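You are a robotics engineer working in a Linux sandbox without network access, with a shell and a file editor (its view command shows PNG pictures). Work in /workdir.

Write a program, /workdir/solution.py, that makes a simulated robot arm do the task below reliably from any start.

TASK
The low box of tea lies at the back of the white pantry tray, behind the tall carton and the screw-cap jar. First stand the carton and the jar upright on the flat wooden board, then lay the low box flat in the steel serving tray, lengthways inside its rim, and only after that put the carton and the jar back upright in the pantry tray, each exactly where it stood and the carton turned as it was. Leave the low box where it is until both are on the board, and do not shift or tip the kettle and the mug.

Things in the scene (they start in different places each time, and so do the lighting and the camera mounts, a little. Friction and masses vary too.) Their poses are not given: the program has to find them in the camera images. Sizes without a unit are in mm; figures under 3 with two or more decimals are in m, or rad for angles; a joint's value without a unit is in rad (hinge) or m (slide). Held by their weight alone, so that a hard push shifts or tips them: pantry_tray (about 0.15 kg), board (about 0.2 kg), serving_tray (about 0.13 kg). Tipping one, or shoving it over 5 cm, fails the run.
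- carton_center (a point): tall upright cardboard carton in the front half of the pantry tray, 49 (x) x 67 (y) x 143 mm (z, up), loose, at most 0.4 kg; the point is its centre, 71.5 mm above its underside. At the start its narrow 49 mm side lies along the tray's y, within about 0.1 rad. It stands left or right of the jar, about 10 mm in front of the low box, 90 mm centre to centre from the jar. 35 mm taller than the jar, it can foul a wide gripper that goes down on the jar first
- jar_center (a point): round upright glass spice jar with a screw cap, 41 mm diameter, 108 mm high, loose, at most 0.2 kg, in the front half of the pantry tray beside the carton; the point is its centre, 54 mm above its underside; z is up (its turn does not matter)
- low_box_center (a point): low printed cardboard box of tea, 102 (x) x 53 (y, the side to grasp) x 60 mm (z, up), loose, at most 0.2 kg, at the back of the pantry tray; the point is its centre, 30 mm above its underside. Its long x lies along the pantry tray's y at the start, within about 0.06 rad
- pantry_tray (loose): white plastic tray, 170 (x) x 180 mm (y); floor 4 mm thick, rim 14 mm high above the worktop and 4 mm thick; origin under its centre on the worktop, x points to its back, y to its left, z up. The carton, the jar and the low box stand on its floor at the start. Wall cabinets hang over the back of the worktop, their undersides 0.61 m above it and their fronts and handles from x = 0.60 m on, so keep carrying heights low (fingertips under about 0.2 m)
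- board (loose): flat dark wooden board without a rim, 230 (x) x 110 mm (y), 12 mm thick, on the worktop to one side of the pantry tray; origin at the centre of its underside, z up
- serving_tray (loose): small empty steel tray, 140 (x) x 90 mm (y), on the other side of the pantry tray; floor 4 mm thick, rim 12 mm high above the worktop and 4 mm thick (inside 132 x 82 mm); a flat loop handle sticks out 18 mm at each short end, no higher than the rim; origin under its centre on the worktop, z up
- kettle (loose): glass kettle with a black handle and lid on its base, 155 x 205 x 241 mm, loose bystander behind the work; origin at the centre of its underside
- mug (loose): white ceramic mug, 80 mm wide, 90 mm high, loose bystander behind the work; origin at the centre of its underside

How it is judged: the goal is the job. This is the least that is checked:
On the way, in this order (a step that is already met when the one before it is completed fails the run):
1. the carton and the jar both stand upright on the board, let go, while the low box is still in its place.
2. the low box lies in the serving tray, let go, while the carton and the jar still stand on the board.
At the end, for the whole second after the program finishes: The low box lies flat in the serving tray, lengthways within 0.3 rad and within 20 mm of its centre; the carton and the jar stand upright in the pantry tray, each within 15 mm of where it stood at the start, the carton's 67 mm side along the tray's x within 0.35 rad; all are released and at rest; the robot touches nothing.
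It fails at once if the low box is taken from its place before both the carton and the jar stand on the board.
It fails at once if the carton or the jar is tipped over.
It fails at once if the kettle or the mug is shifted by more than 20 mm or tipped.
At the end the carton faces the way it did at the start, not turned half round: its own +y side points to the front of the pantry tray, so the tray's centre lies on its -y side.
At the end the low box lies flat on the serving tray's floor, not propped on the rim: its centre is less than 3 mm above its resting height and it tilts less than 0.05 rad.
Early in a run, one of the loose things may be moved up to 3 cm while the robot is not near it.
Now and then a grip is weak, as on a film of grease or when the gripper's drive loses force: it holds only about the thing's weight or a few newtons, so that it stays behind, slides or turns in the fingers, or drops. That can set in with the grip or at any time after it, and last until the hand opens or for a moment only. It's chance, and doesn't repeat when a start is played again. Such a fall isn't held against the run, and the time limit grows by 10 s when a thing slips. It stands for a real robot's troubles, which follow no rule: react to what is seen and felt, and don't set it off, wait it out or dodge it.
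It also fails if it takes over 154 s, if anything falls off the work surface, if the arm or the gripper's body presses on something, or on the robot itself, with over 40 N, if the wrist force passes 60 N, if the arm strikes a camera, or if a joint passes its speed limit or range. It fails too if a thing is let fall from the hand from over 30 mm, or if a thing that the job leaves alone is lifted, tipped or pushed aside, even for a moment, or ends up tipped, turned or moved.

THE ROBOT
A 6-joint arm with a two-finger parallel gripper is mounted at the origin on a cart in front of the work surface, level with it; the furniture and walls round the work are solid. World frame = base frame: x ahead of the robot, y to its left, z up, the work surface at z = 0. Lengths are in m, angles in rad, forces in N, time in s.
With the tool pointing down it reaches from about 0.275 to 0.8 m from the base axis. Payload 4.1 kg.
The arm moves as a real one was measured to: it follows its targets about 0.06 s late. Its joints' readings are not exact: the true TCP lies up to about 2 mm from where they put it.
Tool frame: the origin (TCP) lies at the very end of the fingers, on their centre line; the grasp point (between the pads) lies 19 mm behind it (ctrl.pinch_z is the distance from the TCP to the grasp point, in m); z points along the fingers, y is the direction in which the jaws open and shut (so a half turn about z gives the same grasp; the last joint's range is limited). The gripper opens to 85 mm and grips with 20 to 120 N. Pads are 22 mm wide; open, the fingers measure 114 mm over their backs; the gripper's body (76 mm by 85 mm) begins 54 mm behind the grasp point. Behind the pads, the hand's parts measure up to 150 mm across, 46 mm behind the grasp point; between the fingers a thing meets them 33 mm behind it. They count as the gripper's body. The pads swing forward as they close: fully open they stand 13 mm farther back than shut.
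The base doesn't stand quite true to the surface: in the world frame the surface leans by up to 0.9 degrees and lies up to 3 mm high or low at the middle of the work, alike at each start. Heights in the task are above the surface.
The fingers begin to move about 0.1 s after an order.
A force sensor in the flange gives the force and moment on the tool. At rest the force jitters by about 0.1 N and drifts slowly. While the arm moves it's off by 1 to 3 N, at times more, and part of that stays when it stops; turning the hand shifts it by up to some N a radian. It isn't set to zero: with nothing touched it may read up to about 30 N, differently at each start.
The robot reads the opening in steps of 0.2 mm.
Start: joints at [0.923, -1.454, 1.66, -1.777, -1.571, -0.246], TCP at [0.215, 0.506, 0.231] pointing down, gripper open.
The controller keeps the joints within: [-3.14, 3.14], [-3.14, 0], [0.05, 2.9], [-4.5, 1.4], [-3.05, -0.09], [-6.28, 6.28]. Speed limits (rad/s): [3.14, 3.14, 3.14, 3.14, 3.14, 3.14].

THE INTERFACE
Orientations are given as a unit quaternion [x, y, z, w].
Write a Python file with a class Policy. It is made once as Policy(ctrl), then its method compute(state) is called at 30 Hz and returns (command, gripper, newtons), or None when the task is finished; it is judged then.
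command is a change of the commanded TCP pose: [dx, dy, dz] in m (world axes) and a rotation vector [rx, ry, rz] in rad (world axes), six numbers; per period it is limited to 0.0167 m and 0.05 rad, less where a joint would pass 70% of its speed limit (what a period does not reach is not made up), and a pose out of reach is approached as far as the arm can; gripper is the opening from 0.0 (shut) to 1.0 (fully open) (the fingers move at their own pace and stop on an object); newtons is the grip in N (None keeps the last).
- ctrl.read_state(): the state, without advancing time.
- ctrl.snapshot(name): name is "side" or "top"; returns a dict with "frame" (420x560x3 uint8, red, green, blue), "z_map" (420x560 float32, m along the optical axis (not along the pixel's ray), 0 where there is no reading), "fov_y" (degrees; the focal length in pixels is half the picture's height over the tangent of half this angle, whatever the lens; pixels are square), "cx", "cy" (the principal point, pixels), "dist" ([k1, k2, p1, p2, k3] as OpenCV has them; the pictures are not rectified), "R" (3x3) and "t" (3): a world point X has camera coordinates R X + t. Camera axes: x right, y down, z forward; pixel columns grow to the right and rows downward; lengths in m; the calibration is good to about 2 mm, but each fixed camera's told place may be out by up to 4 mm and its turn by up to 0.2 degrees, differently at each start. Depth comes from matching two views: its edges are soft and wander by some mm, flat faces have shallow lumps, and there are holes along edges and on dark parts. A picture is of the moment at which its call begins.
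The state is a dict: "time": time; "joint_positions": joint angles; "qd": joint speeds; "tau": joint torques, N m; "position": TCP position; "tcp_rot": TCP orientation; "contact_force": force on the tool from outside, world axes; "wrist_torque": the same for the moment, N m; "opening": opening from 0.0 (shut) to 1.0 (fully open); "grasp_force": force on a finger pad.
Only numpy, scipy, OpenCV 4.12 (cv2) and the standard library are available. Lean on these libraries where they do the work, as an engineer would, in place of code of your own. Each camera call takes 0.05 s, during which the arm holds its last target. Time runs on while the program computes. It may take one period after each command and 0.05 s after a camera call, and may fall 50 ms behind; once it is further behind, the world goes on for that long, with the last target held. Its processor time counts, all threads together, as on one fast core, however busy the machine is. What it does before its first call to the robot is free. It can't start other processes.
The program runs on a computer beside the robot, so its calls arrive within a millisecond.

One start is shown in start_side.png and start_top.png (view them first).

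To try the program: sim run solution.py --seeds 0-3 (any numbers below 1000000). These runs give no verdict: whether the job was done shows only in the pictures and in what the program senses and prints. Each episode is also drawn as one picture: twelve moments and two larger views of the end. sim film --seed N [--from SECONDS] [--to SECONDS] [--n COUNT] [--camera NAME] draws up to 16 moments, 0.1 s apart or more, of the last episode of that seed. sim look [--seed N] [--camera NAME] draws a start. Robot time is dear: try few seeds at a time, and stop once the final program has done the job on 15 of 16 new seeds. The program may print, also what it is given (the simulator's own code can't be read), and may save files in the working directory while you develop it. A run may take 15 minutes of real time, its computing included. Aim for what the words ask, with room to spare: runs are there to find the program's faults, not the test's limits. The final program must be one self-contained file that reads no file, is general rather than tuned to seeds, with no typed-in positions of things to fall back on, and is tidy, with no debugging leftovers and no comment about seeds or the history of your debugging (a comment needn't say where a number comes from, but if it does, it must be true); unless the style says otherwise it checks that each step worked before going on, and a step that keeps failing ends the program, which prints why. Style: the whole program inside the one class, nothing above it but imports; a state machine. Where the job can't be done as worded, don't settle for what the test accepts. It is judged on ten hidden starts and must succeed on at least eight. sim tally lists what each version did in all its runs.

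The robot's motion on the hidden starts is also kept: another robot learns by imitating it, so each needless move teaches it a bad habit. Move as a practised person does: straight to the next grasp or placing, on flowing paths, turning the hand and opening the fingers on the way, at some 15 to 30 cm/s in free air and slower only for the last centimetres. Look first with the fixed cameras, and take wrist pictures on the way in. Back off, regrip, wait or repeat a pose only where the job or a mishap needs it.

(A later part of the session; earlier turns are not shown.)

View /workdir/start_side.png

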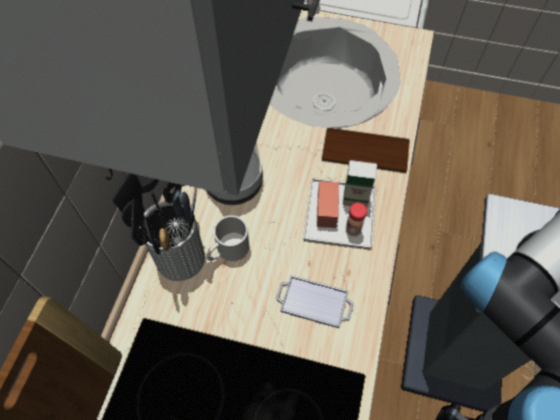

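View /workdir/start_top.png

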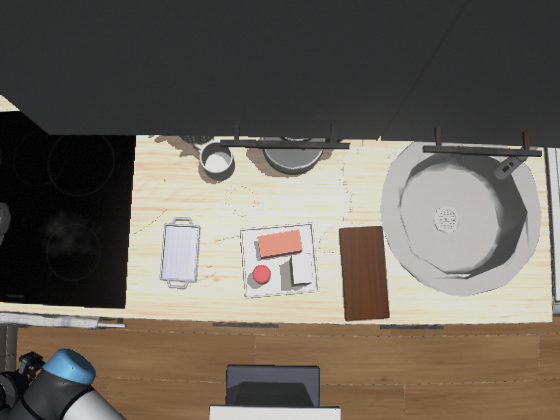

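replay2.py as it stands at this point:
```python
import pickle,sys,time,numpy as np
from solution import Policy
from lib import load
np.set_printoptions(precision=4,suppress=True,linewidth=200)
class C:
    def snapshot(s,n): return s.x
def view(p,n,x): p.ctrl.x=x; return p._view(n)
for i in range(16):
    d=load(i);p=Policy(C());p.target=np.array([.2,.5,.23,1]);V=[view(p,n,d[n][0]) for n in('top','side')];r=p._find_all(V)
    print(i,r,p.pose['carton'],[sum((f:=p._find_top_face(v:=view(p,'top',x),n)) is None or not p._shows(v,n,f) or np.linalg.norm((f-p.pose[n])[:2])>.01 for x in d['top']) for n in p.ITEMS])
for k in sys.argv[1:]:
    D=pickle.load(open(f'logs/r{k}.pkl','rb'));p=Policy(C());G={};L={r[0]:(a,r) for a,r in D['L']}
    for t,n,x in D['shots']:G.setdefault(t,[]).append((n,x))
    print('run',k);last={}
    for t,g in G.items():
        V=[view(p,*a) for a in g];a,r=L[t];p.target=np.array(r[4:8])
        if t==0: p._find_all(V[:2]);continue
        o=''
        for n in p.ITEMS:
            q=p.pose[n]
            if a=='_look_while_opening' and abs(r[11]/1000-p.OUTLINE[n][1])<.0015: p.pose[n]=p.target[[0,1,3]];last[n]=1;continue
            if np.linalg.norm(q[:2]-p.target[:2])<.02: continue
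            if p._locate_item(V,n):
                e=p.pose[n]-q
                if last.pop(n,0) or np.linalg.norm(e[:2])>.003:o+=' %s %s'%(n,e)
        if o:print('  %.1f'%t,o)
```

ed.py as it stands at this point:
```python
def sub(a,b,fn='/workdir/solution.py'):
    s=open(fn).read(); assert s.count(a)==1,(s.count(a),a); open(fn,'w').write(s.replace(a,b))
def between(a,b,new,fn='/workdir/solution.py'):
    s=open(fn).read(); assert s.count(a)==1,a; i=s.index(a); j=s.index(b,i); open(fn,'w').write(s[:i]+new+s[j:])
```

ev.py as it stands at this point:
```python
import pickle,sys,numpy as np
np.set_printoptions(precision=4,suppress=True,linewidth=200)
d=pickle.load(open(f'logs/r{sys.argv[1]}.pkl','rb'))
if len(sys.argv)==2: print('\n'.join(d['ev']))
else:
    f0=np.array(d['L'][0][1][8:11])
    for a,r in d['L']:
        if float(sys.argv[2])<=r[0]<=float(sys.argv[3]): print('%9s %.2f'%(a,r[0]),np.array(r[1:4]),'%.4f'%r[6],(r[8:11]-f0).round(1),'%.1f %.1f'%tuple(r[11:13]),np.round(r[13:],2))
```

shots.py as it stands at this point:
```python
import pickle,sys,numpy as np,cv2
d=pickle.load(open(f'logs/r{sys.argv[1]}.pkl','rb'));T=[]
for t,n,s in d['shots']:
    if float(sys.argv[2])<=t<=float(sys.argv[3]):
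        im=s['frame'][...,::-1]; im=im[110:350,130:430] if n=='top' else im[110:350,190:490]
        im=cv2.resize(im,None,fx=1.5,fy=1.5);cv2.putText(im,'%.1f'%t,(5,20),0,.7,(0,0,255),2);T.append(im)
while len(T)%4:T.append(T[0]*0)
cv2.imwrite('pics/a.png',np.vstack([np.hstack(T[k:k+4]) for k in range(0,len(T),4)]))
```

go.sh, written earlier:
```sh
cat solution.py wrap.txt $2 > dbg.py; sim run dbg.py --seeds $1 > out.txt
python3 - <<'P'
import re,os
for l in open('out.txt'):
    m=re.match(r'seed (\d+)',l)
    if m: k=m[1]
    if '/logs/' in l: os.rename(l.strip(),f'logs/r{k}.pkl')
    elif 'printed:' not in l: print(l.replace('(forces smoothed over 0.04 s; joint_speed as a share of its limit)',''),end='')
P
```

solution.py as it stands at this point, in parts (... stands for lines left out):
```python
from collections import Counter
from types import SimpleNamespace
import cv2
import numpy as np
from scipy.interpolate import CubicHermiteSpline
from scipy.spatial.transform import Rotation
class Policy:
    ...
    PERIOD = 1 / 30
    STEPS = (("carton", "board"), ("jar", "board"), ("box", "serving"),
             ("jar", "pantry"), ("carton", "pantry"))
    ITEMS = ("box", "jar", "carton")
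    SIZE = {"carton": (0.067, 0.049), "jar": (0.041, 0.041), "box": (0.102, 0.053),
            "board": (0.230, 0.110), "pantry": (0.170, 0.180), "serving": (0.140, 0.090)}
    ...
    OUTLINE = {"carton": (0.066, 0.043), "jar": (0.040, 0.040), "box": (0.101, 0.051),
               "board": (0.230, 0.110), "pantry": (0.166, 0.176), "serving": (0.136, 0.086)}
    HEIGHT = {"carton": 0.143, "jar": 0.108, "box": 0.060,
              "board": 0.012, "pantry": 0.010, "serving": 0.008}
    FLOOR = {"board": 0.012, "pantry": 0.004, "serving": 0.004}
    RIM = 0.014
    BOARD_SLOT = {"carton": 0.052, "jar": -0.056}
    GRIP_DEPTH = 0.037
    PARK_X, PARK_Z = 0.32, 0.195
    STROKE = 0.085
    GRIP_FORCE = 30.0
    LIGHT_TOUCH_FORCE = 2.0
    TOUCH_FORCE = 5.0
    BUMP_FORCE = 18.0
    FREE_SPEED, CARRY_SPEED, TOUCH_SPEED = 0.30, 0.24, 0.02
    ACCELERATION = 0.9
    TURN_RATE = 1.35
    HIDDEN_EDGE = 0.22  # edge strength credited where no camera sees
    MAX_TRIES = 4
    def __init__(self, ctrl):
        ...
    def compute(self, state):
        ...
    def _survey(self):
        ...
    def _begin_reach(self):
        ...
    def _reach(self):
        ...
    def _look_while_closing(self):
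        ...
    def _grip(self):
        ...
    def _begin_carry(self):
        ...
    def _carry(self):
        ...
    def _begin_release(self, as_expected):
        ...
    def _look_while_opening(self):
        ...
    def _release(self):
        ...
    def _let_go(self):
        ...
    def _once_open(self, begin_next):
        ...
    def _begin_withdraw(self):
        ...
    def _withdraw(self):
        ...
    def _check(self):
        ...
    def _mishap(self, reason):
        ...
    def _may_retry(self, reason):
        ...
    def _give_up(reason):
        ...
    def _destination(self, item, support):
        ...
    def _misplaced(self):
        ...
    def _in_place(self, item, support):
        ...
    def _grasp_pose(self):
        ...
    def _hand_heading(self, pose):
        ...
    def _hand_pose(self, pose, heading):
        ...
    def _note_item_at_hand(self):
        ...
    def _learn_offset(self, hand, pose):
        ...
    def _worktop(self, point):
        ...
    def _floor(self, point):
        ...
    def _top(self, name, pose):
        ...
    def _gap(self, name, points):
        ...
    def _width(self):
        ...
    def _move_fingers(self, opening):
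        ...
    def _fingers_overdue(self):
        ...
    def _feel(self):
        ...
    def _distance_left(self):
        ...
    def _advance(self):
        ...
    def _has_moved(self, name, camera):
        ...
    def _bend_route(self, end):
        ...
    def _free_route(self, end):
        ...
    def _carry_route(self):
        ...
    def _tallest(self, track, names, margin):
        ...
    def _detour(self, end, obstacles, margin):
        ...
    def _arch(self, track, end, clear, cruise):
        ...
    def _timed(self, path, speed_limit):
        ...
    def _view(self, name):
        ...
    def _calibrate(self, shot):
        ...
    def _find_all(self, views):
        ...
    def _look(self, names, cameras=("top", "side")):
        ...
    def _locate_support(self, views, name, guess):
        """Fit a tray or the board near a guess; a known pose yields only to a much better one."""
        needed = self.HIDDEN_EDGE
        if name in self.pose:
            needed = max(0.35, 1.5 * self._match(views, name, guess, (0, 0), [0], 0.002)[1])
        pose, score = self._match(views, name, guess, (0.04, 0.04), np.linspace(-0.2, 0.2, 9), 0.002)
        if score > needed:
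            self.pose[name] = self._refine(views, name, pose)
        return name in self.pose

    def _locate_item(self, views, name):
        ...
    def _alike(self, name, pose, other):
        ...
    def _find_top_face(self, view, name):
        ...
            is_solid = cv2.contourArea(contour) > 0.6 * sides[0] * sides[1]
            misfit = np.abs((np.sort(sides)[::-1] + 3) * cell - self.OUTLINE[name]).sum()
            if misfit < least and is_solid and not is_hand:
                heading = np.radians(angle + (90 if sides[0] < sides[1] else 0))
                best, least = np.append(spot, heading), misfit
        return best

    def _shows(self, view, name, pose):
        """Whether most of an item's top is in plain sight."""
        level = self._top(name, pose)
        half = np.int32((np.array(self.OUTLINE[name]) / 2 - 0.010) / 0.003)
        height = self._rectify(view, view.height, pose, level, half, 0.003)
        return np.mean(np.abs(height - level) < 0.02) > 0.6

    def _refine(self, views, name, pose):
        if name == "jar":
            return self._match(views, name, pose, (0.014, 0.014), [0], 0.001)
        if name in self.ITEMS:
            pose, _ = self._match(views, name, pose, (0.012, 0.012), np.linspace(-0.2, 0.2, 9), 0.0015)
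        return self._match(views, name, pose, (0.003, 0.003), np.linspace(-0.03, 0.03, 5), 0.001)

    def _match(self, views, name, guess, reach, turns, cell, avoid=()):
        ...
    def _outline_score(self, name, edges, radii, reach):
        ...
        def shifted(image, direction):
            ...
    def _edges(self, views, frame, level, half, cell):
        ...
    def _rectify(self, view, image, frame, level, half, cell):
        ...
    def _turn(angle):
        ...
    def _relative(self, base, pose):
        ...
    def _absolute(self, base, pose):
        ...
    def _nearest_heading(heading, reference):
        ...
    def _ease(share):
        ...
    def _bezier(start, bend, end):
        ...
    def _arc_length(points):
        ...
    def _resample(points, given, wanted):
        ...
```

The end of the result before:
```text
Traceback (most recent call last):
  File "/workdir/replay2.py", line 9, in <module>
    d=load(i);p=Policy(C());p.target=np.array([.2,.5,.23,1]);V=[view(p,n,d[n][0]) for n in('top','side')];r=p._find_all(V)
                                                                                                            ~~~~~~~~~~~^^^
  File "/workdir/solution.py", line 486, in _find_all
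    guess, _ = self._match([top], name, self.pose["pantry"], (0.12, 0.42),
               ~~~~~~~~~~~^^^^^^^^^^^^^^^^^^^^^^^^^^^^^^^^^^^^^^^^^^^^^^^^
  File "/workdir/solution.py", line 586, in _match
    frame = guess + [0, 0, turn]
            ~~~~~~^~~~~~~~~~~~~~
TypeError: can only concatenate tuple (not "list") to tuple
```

```bash
cd /workdir; sed -i 's/self.pose\[name\] = self._refine(views, name, pose)$/&[0]/' solution.py; python3 replay2.py 16 17 18 19 20 21 22 23
```

```text
0 None [ 0.4809  0.0506 -0.2131] [np.int64(0), np.int64(0), np.int64(0)]
1 None [0.4406 0.074  0.125 ] [np.int64(0), np.int64(0), np.int64(0)]
2 None [ 0.4913 -0.0065 -0.1   ] [np.int64(0), np.int64(0), np.int64(0)]
3 None [ 0.488  -0.0568 -0.1687] [np.int64(0), np.int64(0), np.int64(0)]
4 None [0.4355 0.0479 0.0593] [np.int64(0), np.int64(0), np.int64(0)]
5 None [ 0.4787  0.0094 -0.1394] [np.int64(0), np.int64(0), np.int64(0)]
6 None [ 0.4728  0.0521 -0.16  ] [np.int64(0), np.int64(0), np.int64(0)]
7 None [ 0.4785  0.1082 -0.1   ] [np.int64(0), np.int64(0), np.int64(0)]
8 None [0.4494 0.1068 0.015 ] [np.int64(0), np.int64(0), np.int64(0)]
9 None [ 0.4882  0.0452 -0.    ] [np.int64(0), np.int64(0), np.int64(0)]
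10 None [ 0.4999  0.0437 -0.25  ] [np.int64(0), np.int64(0), np.int64(0)]
11 None [ 0.4494  0.0673 -0.21  ] [np.int64(0), np.int64(0), np.int64(0)]
12 None [ 0.4953 -0.0044  0.045 ] [np.int64(0), np.int64(0), np.int64(0)]
13 None [ 0.4723 -0.0216  0.1   ] [np.int64(0), np.int64(0), np.int64(0)]
14 None [ 0.4908 -0.0386  0.02  ] [np.int64(0), np.int64(0), np.int64(0)]
15 None [ 0.4844  0.1014 -0.2601] [np.int64(0), np.int64(0), np.int64(0)]
run 16
  4.6  carton [ 0.0675 -0.0972  0.0449]
  8.1  carton [ 0.0001  0.0015 -0.03  ]
  15.1  jar [0.0008 0.0021 0.    ] carton [ 0.0099  0.0139 -1.4464]
  16.6  box [ 0.0001  0.0272 -0.0001] carton [-0.0103 -0.0144  1.4464]
  20.8  box [-0.0001 -0.0263 -0.0048] jar [-0.0001  0.011   0.    ] carton [0.0015 0.0257 0.17  ]
  22.9  carton [-0.0009 -0.0251 -0.155 ]
  31.4  jar [0.001  0.0001 0.    ]
  34.4  box [ 0.0023 -0.0039  0.    ]
  38.8  jar [ 0.0012 -0.0015  1.4575]
  43.1  carton [-0.0435  0.2286  0.015 ]
run 17
  8.4  carton [-0.0015  0.0002 -0.015 ]
  14.4  jar [ 0.002 -0.001  0.   ]
  20.5  box [-0.003   0.0009  0.015 ]
  26.0  jar [-0.     0.001  0.   ]
  30.3  carton [-0.0557 -0.2184  0.0513]
run 18
  1.4  carton [-0.0028  0.0019  0.02  ]
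  2.7  jar [ 0.004 -0.004  0.   ]
  4.1  jar [-0.0027  0.0128  1.5708]
  5.7  jar [-0.001 -0.01   0.   ]
  7.9  carton [-0.0017 -0.0007  0.    ]
  13.6  jar [0.001 0.002 0.   ]
  19.5  box [-0.0059  0.0056  0.    ]
  24.6  jar [-0.002  0.003  0.   ]
  28.7  carton [-0.1096 -0.1591 -0.0293]
run 19
  4.7  carton [0.0974 0.143  0.0534]
  8.2  carton [-0.0016 -0.0001  0.015 ]
  13.4  jar [0.001 0.002 0.   ]
  19.4  box [-0.0028  0.0061 -0.015 ]
  28.3  jar [-0.001  0.003  0.   ] carton [-0.0933 -0.2299 -0.0075]
run 20
  8.0  carton [0.0025 0.     0.015 ]
  13.8  jar [ 0.0005 -0.004   0.    ]
  19.6  box [-0.0047 -0.0027  0.    ]
  24.8  jar [ 0.0044 -0.0023  0.    ]
  29.0  carton [-0.0945 -0.185  -0.035 ]
run 21
  8.5  carton [-0.001   0.0003  0.    ]
  13.9  jar [ 0.001  -0.0001  0.    ]
  20.1  box [-0.0047  0.0043  0.015 ]
  29.3  jar [0. 0. 0.] carton [-0.0871 -0.2604 -0.0068]
run 22
  9.1  carton [ 0.0015 -0.0015  0.02  ]
  14.5  jar [ 0.0011 -0.0009  0.    ]
  20.4  box [-0.0019  0.0013  0.015 ]
  25.4  jar [0. 0. 0.]
  30.2  carton [-0.0907 -0.3304 -0.0306]
run 23
  4.8  carton [ 0.0593 -0.152   0.165 ]
  8.3  carton [-0.0022  0.0019 -0.015 ]
  13.7  jar [-0.0011  0.0009  0.    ]
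  19.6  box [ 0.0002 -0.0015  0.    ]
  24.2  jar [0.001  0.0001 0.    ]
  28.8  carton [-0.0247  0.265   0.0506]
```

```bash
cd /workdir; cat > e6.py <<'E'
from ed import *
between('    def _shows(','    def _refine(','''    def _shows(self, view, name, pose):
        """Whether an item's top is at this pose, with the arm clear of its outline."""
        level = self._top(name, pose)
        half = np.int32((np.array(self.OUTLINE[name]) / 2 + 0.005) / 0.003)
        height = self._rectify(view, view.filled_height, pose, level, half, 0.003)
        arm = height > self.HEIGHT["carton"] + 0.03
        return arm.mean() < 0.04 and np.mean(np.abs(height[5:-5, 5:-5] - level) < 0.02) > 0.7

''')
E
python3 e6.py; python3 replay2.py 16 18 | cut -c1-110 | sed 's/np.int64//g'
cat > inject.txt <<'E'
    done=None
    def _begin_carry(s):
        s.done=s.done or set(); k=(s.item,s.support); s.fault=None; s.z0=s.target[2]; s.d0=None; s.tf=None
        if k not in s.done:
            s.done.add(k); s.fault={('carton','board'):'slid',('jar','board'):'stay',('box','serving'):'drop',('jar','pantry'):'slid',('carton','pantry'):'stay'}[k]
        return super()._begin_carry()
    def _hand_pose(s,p,h):
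        r=super()._hand_pose(p,h)
        if getattr(s,'fault',0)=='slid' and p is s.goal: r[2]-=.02
        return r
    def tamper(s,st,r):
        if s.state.__name__!='_carry': return r
        loose=(r[0],(s.held_width+.003)/.085,r[2])
        if s.fault=='stay' and st['position'][2]<s.z0+.022: return loose
        if s.fault=='drop' and s._distance_left()<.12:
            s.tf=s.tf or st['time']
            if st['time']<s.tf+.25: return loose
        return r
E
rm logs/*; bash go.sh 24-25 inject.txt
```

```text
0 None [ 0.4809  0.0506 -0.2131] [(0), (0), (0)]
1 None [0.4406 0.074  0.125 ] [(0), (0), (0)]
2 None [ 0.4913 -0.0065 -0.1   ] [(0), (0), (0)]
3 None [ 0.488  -0.0568 -0.1687] [(0), (0), (0)]
4 None [0.4355 0.0479 0.0593] [(0), (0), (0)]
5 None [ 0.4787  0.0094 -0.1394] [(0), (0), (0)]
6 None [ 0.4728  0.0521 -0.16  ] [(0), (0), (0)]
7 None [ 0.4785  0.1082 -0.1   ] [(0), (0), (0)]
8 None [0.4494 0.1068 0.015 ] [(0), (0), (0)]
9 None [ 0.4882  0.0452 -0.    ] [(0), (0), (0)]
10 None [ 0.4999  0.0437 -0.25  ] [(0), (0), (0)]
11 None [ 0.4494  0.0673 -0.21  ] [(0), (0), (0)]
12 None [ 0.4953 -0.0044  0.045 ] [(0), (0), (0)]
13 None [ 0.4723 -0.0216  0.1   ] [(0), (0), (0)]
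14 None [ 0.4908 -0.0386  0.02  ] [(0), (0), (0)]
15 None [ 0.4844  0.1014 -0.2601] [(0), (0), (0)]
run 16
  8.1  carton [ 0.0001  0.0015 -0.015 ]
  15.1  jar [0.0008 0.0021 0.    ]
  16.6  box [ 0.0001  0.0273 -0.0001]
  20.8  box [-0.0001 -0.0263 -0.0048]
  31.4  jar [0.001  0.0001 0.    ]
  34.4  box [ 0.0023 -0.0039  0.    ]
  38.8  jar [ 0.0012 -0.0015  1.4575]
  43.1  carton [-0.0434  0.2288  0.015 ]
run 18
  1.4  carton [-0.0028  0.0019  0.02  ]
  7.9  carton [-0.0017 -0.0007  0.    ]
  13.6  jar [0.001 0.002 0.   ]
  19.5  box [-0.0059  0.0056  0.    ]
  24.6  jar [-0.002  0.003  0.   ]
  28.7  carton [-0.1096 -0.1591 -0.0293]
seed 24: ran (57.05 s, 0.28 s of it while the program computed)
  peaks : {'wrist_N': 39.89, 'joint_speed': 0.56}
    Trying again: the jar slipped out of the fingers.
    Trying again: the box slipped out of the fingers.
    Trying again: the fingers did not close on the box.
    Trying again: the box is out of place.
    Trying again: the carton slipped out of the fingers.
    Done: the tea is served, the carton and the jar are back.
    carton [0.0008 0.0015 0.02  ] jar [-0.     -0.0001] box [-0.      0.0095  0.    ] off [ 0.002  -0.0077] moved [24, 0, 24]
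    dz [' 19.6', ' 44.4', ' 0.5', ' 62.0', ' 8.8', ' 0.2', ' 18.6', ' 55.9', ' -0.3'] ['2.87 MOVED board [ 0.5157  0.2451 -0.07  ]', '33.98 MOVED serving [ 0.4781 -0.2316  0.08  ]']
seed 25: ran (43.52 s, 0.15 s of it while the program computed)
  peaks : {'wrist_N': 40.89, 'joint_speed': 0.56}
    Trying again: the jar slipped out of the fingers.
    Trying again: the box slipped out of the fingers.
    Trying again: the carton slipped out of the fingers.
    Done: the tea is served, the carton and the jar are back.
    carton [ 0.0009 -0.0047 -0.05  ] jar [-0.0015  0.0013] box [ 0.     -0.0015  0.015 ] off [-0.0028 -0.0004] moved [0, 0, 25]
    dz [' 18.9', ' 46.6', ' -0.7', ' 58.4', ' 1.0', ' 20.2', ' 54.9', ' 0.4'] ['7.28 MOVED serving [0.4677 0.2663 0.135 ]', '18.05 see jar NO']
seed 24 drawn, picture: /workdir/pics/film_36_24.png
seed 25 drawn, picture: /workdir/pics/film_36_25.png
2 run
```

```bash
cd /workdir; python3 ev.py 24 | awk '$1>19 && $1<45' | grep -vE "see (jar|carton)"; python3 shots.py 24 20 42; python3 ev.py 24 4.6 5.3
```

View /workdir/pics/a.png

```text
19.02 _look_while_closing pos [ 0.5569 -0.0025  0.0286] tgt [ 0.557  -0.0025  0.0271  1.4808] w 84.9 gf 0.0
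19.05 _grip pos [ 0.5568 -0.0025  0.0274] tgt [ 0.557  -0.0025  0.0271  1.4808] w 84.9 gf 0.0
19.45 _carry pos [ 0.5572 -0.0026  0.0273] tgt [ 0.557  -0.0025  0.0271  1.4808] w 50.9 gf 33.6
20.88 _let_go pos [ 0.5019 -0.1444  0.0884] tgt [ 0.4988 -0.1524  0.0879  0.2508] w 40.7 gf 0.0 dz 62.0
21.28 _withdraw pos [ 0.4988 -0.1524  0.0879] tgt [ 0.4988 -0.1524  0.0879  0.2508] w 68.2 gf 0.0
22.62 _check pos [ 0.3215 -0.1524  0.1951] tgt [ 0.32   -0.1524  0.195   0.2508] w 84.9 gf 0.0
   22.65 see box [ 0.5128 -0.1407  0.3508]
22.65 _reach pos [ 0.3205 -0.1524  0.1951] tgt [ 0.32   -0.1524  0.195   0.2508] w 84.9 gf 0.0
24.32 _look_while_closing pos [ 0.5127 -0.1393  0.0241] tgt [ 0.5128 -0.1393  0.0226  0.3508] w 84.9 gf 0.0
24.35 _grip pos [ 0.5127 -0.1392  0.0229] tgt [ 0.5128 -0.1393  0.0226  0.3508] w 84.9 gf 0.0
26.85 _let_go pos [ 0.5131 -0.1395  0.023 ] tgt [ 0.5128 -0.1393  0.0226  0.3508] w 59.4 gf 29.0
27.02 _withdraw pos [ 0.5129 -0.1393  0.0227] tgt [ 0.5128 -0.1393  0.0226  0.3508] w 67.6 gf 0.0
28.58 _check pos [ 0.3216 -0.1393  0.195 ] tgt [ 0.32   -0.1393  0.195   0.3508] w 84.9 gf 0.0
   28.62 see box [ 0.5131 -0.1416  0.3358]
28.62 _reach pos [ 0.3205 -0.1394  0.1951] tgt [ 0.32   -0.1393  0.195   0.3508] w 84.9 gf 0.0
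30.28 _look_while_closing pos [ 0.513  -0.1402  0.0241] tgt [ 0.5132 -0.1403  0.0226  0.3358] w 84.9 gf 0.0
30.32 _grip pos [ 0.513  -0.1402  0.0229] tgt [ 0.5132 -0.1403  0.0226  0.3358] w 84.9 gf 0.0
30.88 _carry pos [ 0.5132 -0.1402  0.0226] tgt [ 0.5132 -0.1403  0.0226  0.3358] w 51.1 gf 14.5
32.28 _let_go pos [ 0.4778 -0.206   0.0351] tgt [ 0.4779 -0.2061  0.0351 -0.005 ] w 50.9 gf 39.8 dz 8.8
32.52 _withdraw pos [ 0.4779 -0.2061  0.0352] tgt [ 0.4779 -0.2061  0.0351 -0.005 ] w 68.6 gf 0.1
33.95 _check pos [ 0.3215 -0.2061  0.1951] tgt [ 0.32   -0.2061  0.195  -0.005 ] w 84.9 gf 0.0
   33.98 MOVED serving [ 0.4781 -0.2316  0.08  ]
   33.98 see box [ 0.4787 -0.2178  0.095 ]
33.98 _reach pos [ 0.3205 -0.2062  0.1951] tgt [ 0.32   -0.2061  0.195  -0.005 ] w 84.9 gf 0.0
35.63 _look_while_closing pos [ 0.4786 -0.2164  0.0277] tgt [ 0.4788 -0.2165  0.0264  0.095 ] w 84.9 gf 0.0
35.67 _grip pos [ 0.4786 -0.2164  0.0266] tgt [ 0.4788 -0.2165  0.0264  0.095 ] w 84.9 gf 0.0
36.03 _carry pos [ 0.479  -0.2168  0.0268] tgt [ 0.4788 -0.2165  0.0264  0.095 ] w 57.4 gf 29.2
37.77 _look_while_opening pos [ 0.4781 -0.2302  0.0265] tgt [ 0.4782 -0.2302  0.0265  0.08  ] w 57.2 gf 30.4 dz 0.2
37.80 _release pos [ 0.4784 -0.2304  0.0263] tgt [ 0.4782 -0.2302  0.0265  0.08  ] w 57.2 gf 30.4
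37.97 _reach pos [ 0.4782 -0.2302  0.0266] tgt [ 0.4782 -0.2302  0.0265  0.08  ] w 70.1 gf 0.0
40.60 _look_while_closing pos [0.4607 0.2482 0.0853] tgt [ 0.4609  0.2482  0.0839 -0.0466] w 84.9 gf 0.0
   40.63 see box [ 0.4773 -0.2225  0.08  ]
40.63 _grip pos [0.4607 0.2482 0.0842] tgt [ 0.4609  0.2482  0.0839 -0.0466] w 84.9 gf 0.0
41.10 _carry pos [0.461  0.2483 0.084 ] tgt [ 0.4609  0.2482  0.0839 -0.0466] w 40.2 gf 31.7
43.20 _let_go pos [ 0.4794 -0.0396  0.0736] tgt [ 0.4795 -0.0395  0.0736 -0.0466] w 40.2 gf 35.2 dz 18.6
43.43 _withdraw pos [ 0.4795 -0.0395  0.0737] tgt [ 0.4795 -0.0395  0.0736 -0.0466] w 58.0 gf 0.0
44.77 _check pos [ 0.3216 -0.0395  0.1951] tgt [ 0.32   -0.0395  0.195  -0.0466] w 84.9 gf 0.0
   44.80 see box [ 0.4773 -0.2225  0.08  ]
44.80 _reach pos [ 0.3205 -0.0395  0.1951] tgt [ 0.32   -0.0395  0.195  -0.0466] w 84.9 gf 0.0
   _carry 4.62 [0.5516 0.2006 0.1935] 0.1906 [ 0.5  2.2 -1.8] 43.7 30.7 [0.05 0.13 0.02]
   _carry 4.65 [0.5545 0.208  0.1926] 0.1888 [-0.9  2.5 -2. ] 43.7 30.7 [0.05 0.11 0.04]
   _carry 4.68 [0.5574 0.2153 0.1913] 0.1866 [ 1.1  3.3 -1.5] 43.7 30.7 [0.12 0.08 0.03]
   _carry 4.72 [0.5601 0.2223 0.1897] 0.1840 [ 1.4  2.7 -1.3] 43.7 30.7 [0.22 0.05 0.05]
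   _carry 4.75 [0.5625 0.2286 0.1878] 0.1810 [ 1.5  2.6 -1.5] 43.7 30.7 [0.28 0.03 0.05]
   _carry 4.78 [0.5645 0.2338 0.1853] 0.1774 [ 2.1  3.5 -1.1] 43.7 30.8 [0.34 0.01 0.03]
   _carry 4.82 [0.566  0.2378 0.1825] 0.1729 [ 2.1  3.2 -1.9] 43.7 30.8 [ 0.38 -0.01  0.04]
   _carry 4.85 [0.567  0.2403 0.1793] 0.1673 [ 2.   3.7 -1.1] 43.7 30.8 [0.38 0.01 0.03]
   _carry 4.88 [0.5674 0.2414 0.1752] 0.1607 [ 0.8  3.  -1.2] 43.7 30.8 [0.24 0.06 0.01]
   _carry 4.92 [0.5676 0.2417 0.1704] 0.1539 [ 1.9  2.  -0.9] 43.7 30.8 [0.11 0.13 0.02]
   _carry 4.95 [0.5677 0.2417 0.1645] 0.1479 [ 2.1  2.  -0.1] 43.7 30.8 [0.06 0.14 0.02]
   _carry 4.98 [0.5676 0.2416 0.158 ] 0.1425 [ 2.5  2.  -1. ] 43.7 30.8 [0.05 0.13 0.03]
   _carry 5.02 [0.5674 0.2415 0.1515] 0.1377 [ 1.3  2.5 -2.3] 43.7 30.8 [0.03 0.14 0.02]
   _carry 5.05 [0.5673 0.2414 0.1456] 0.1335 [ 1.1  2.2 -2.3] 43.7 30.8 [0.05 0.13 0.01]
   _carry 5.08 [0.5673 0.2414 0.1403] 0.1297 [ 1.4  2.2 -3.4] 43.7 30.8 [0.06 0.12 0.02]
   _carry 5.12 [0.5672 0.2414 0.1356] 0.1263 [ 1.   2.4 -2.9] 43.7 30.8 [0.04 0.13 0.03]
   _carry 5.15 [0.5672 0.2414 0.1316] 0.1233 [ 1.1  1.6 -2.9] 43.7 30.8 [0.03 0.12 0.04]
   _carry 5.18 [0.5673 0.2414 0.128 ] 0.1206 [ 0.9  1.8 -2.8] 43.7 30.8 [0.05 0.13 0.02]
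   _carry 5.22 [0.5673 0.2414 0.1248] 0.1183 [ 1.5  2.1 -3.1] 43.7 30.8 [0.03 0.11 0.04]
   _carry 5.25 [0.5673 0.2414 0.1219] 0.1161 [ 1.6  1.8 -2.7] 43.7 30.8 [0.05 0.12 0.05]
   _carry 5.28 [0.5673 0.2414 0.1193] 0.1142 [0.3 1.7 3.1] 43.7 31.4 [-0.02  0.32  0.03]
```

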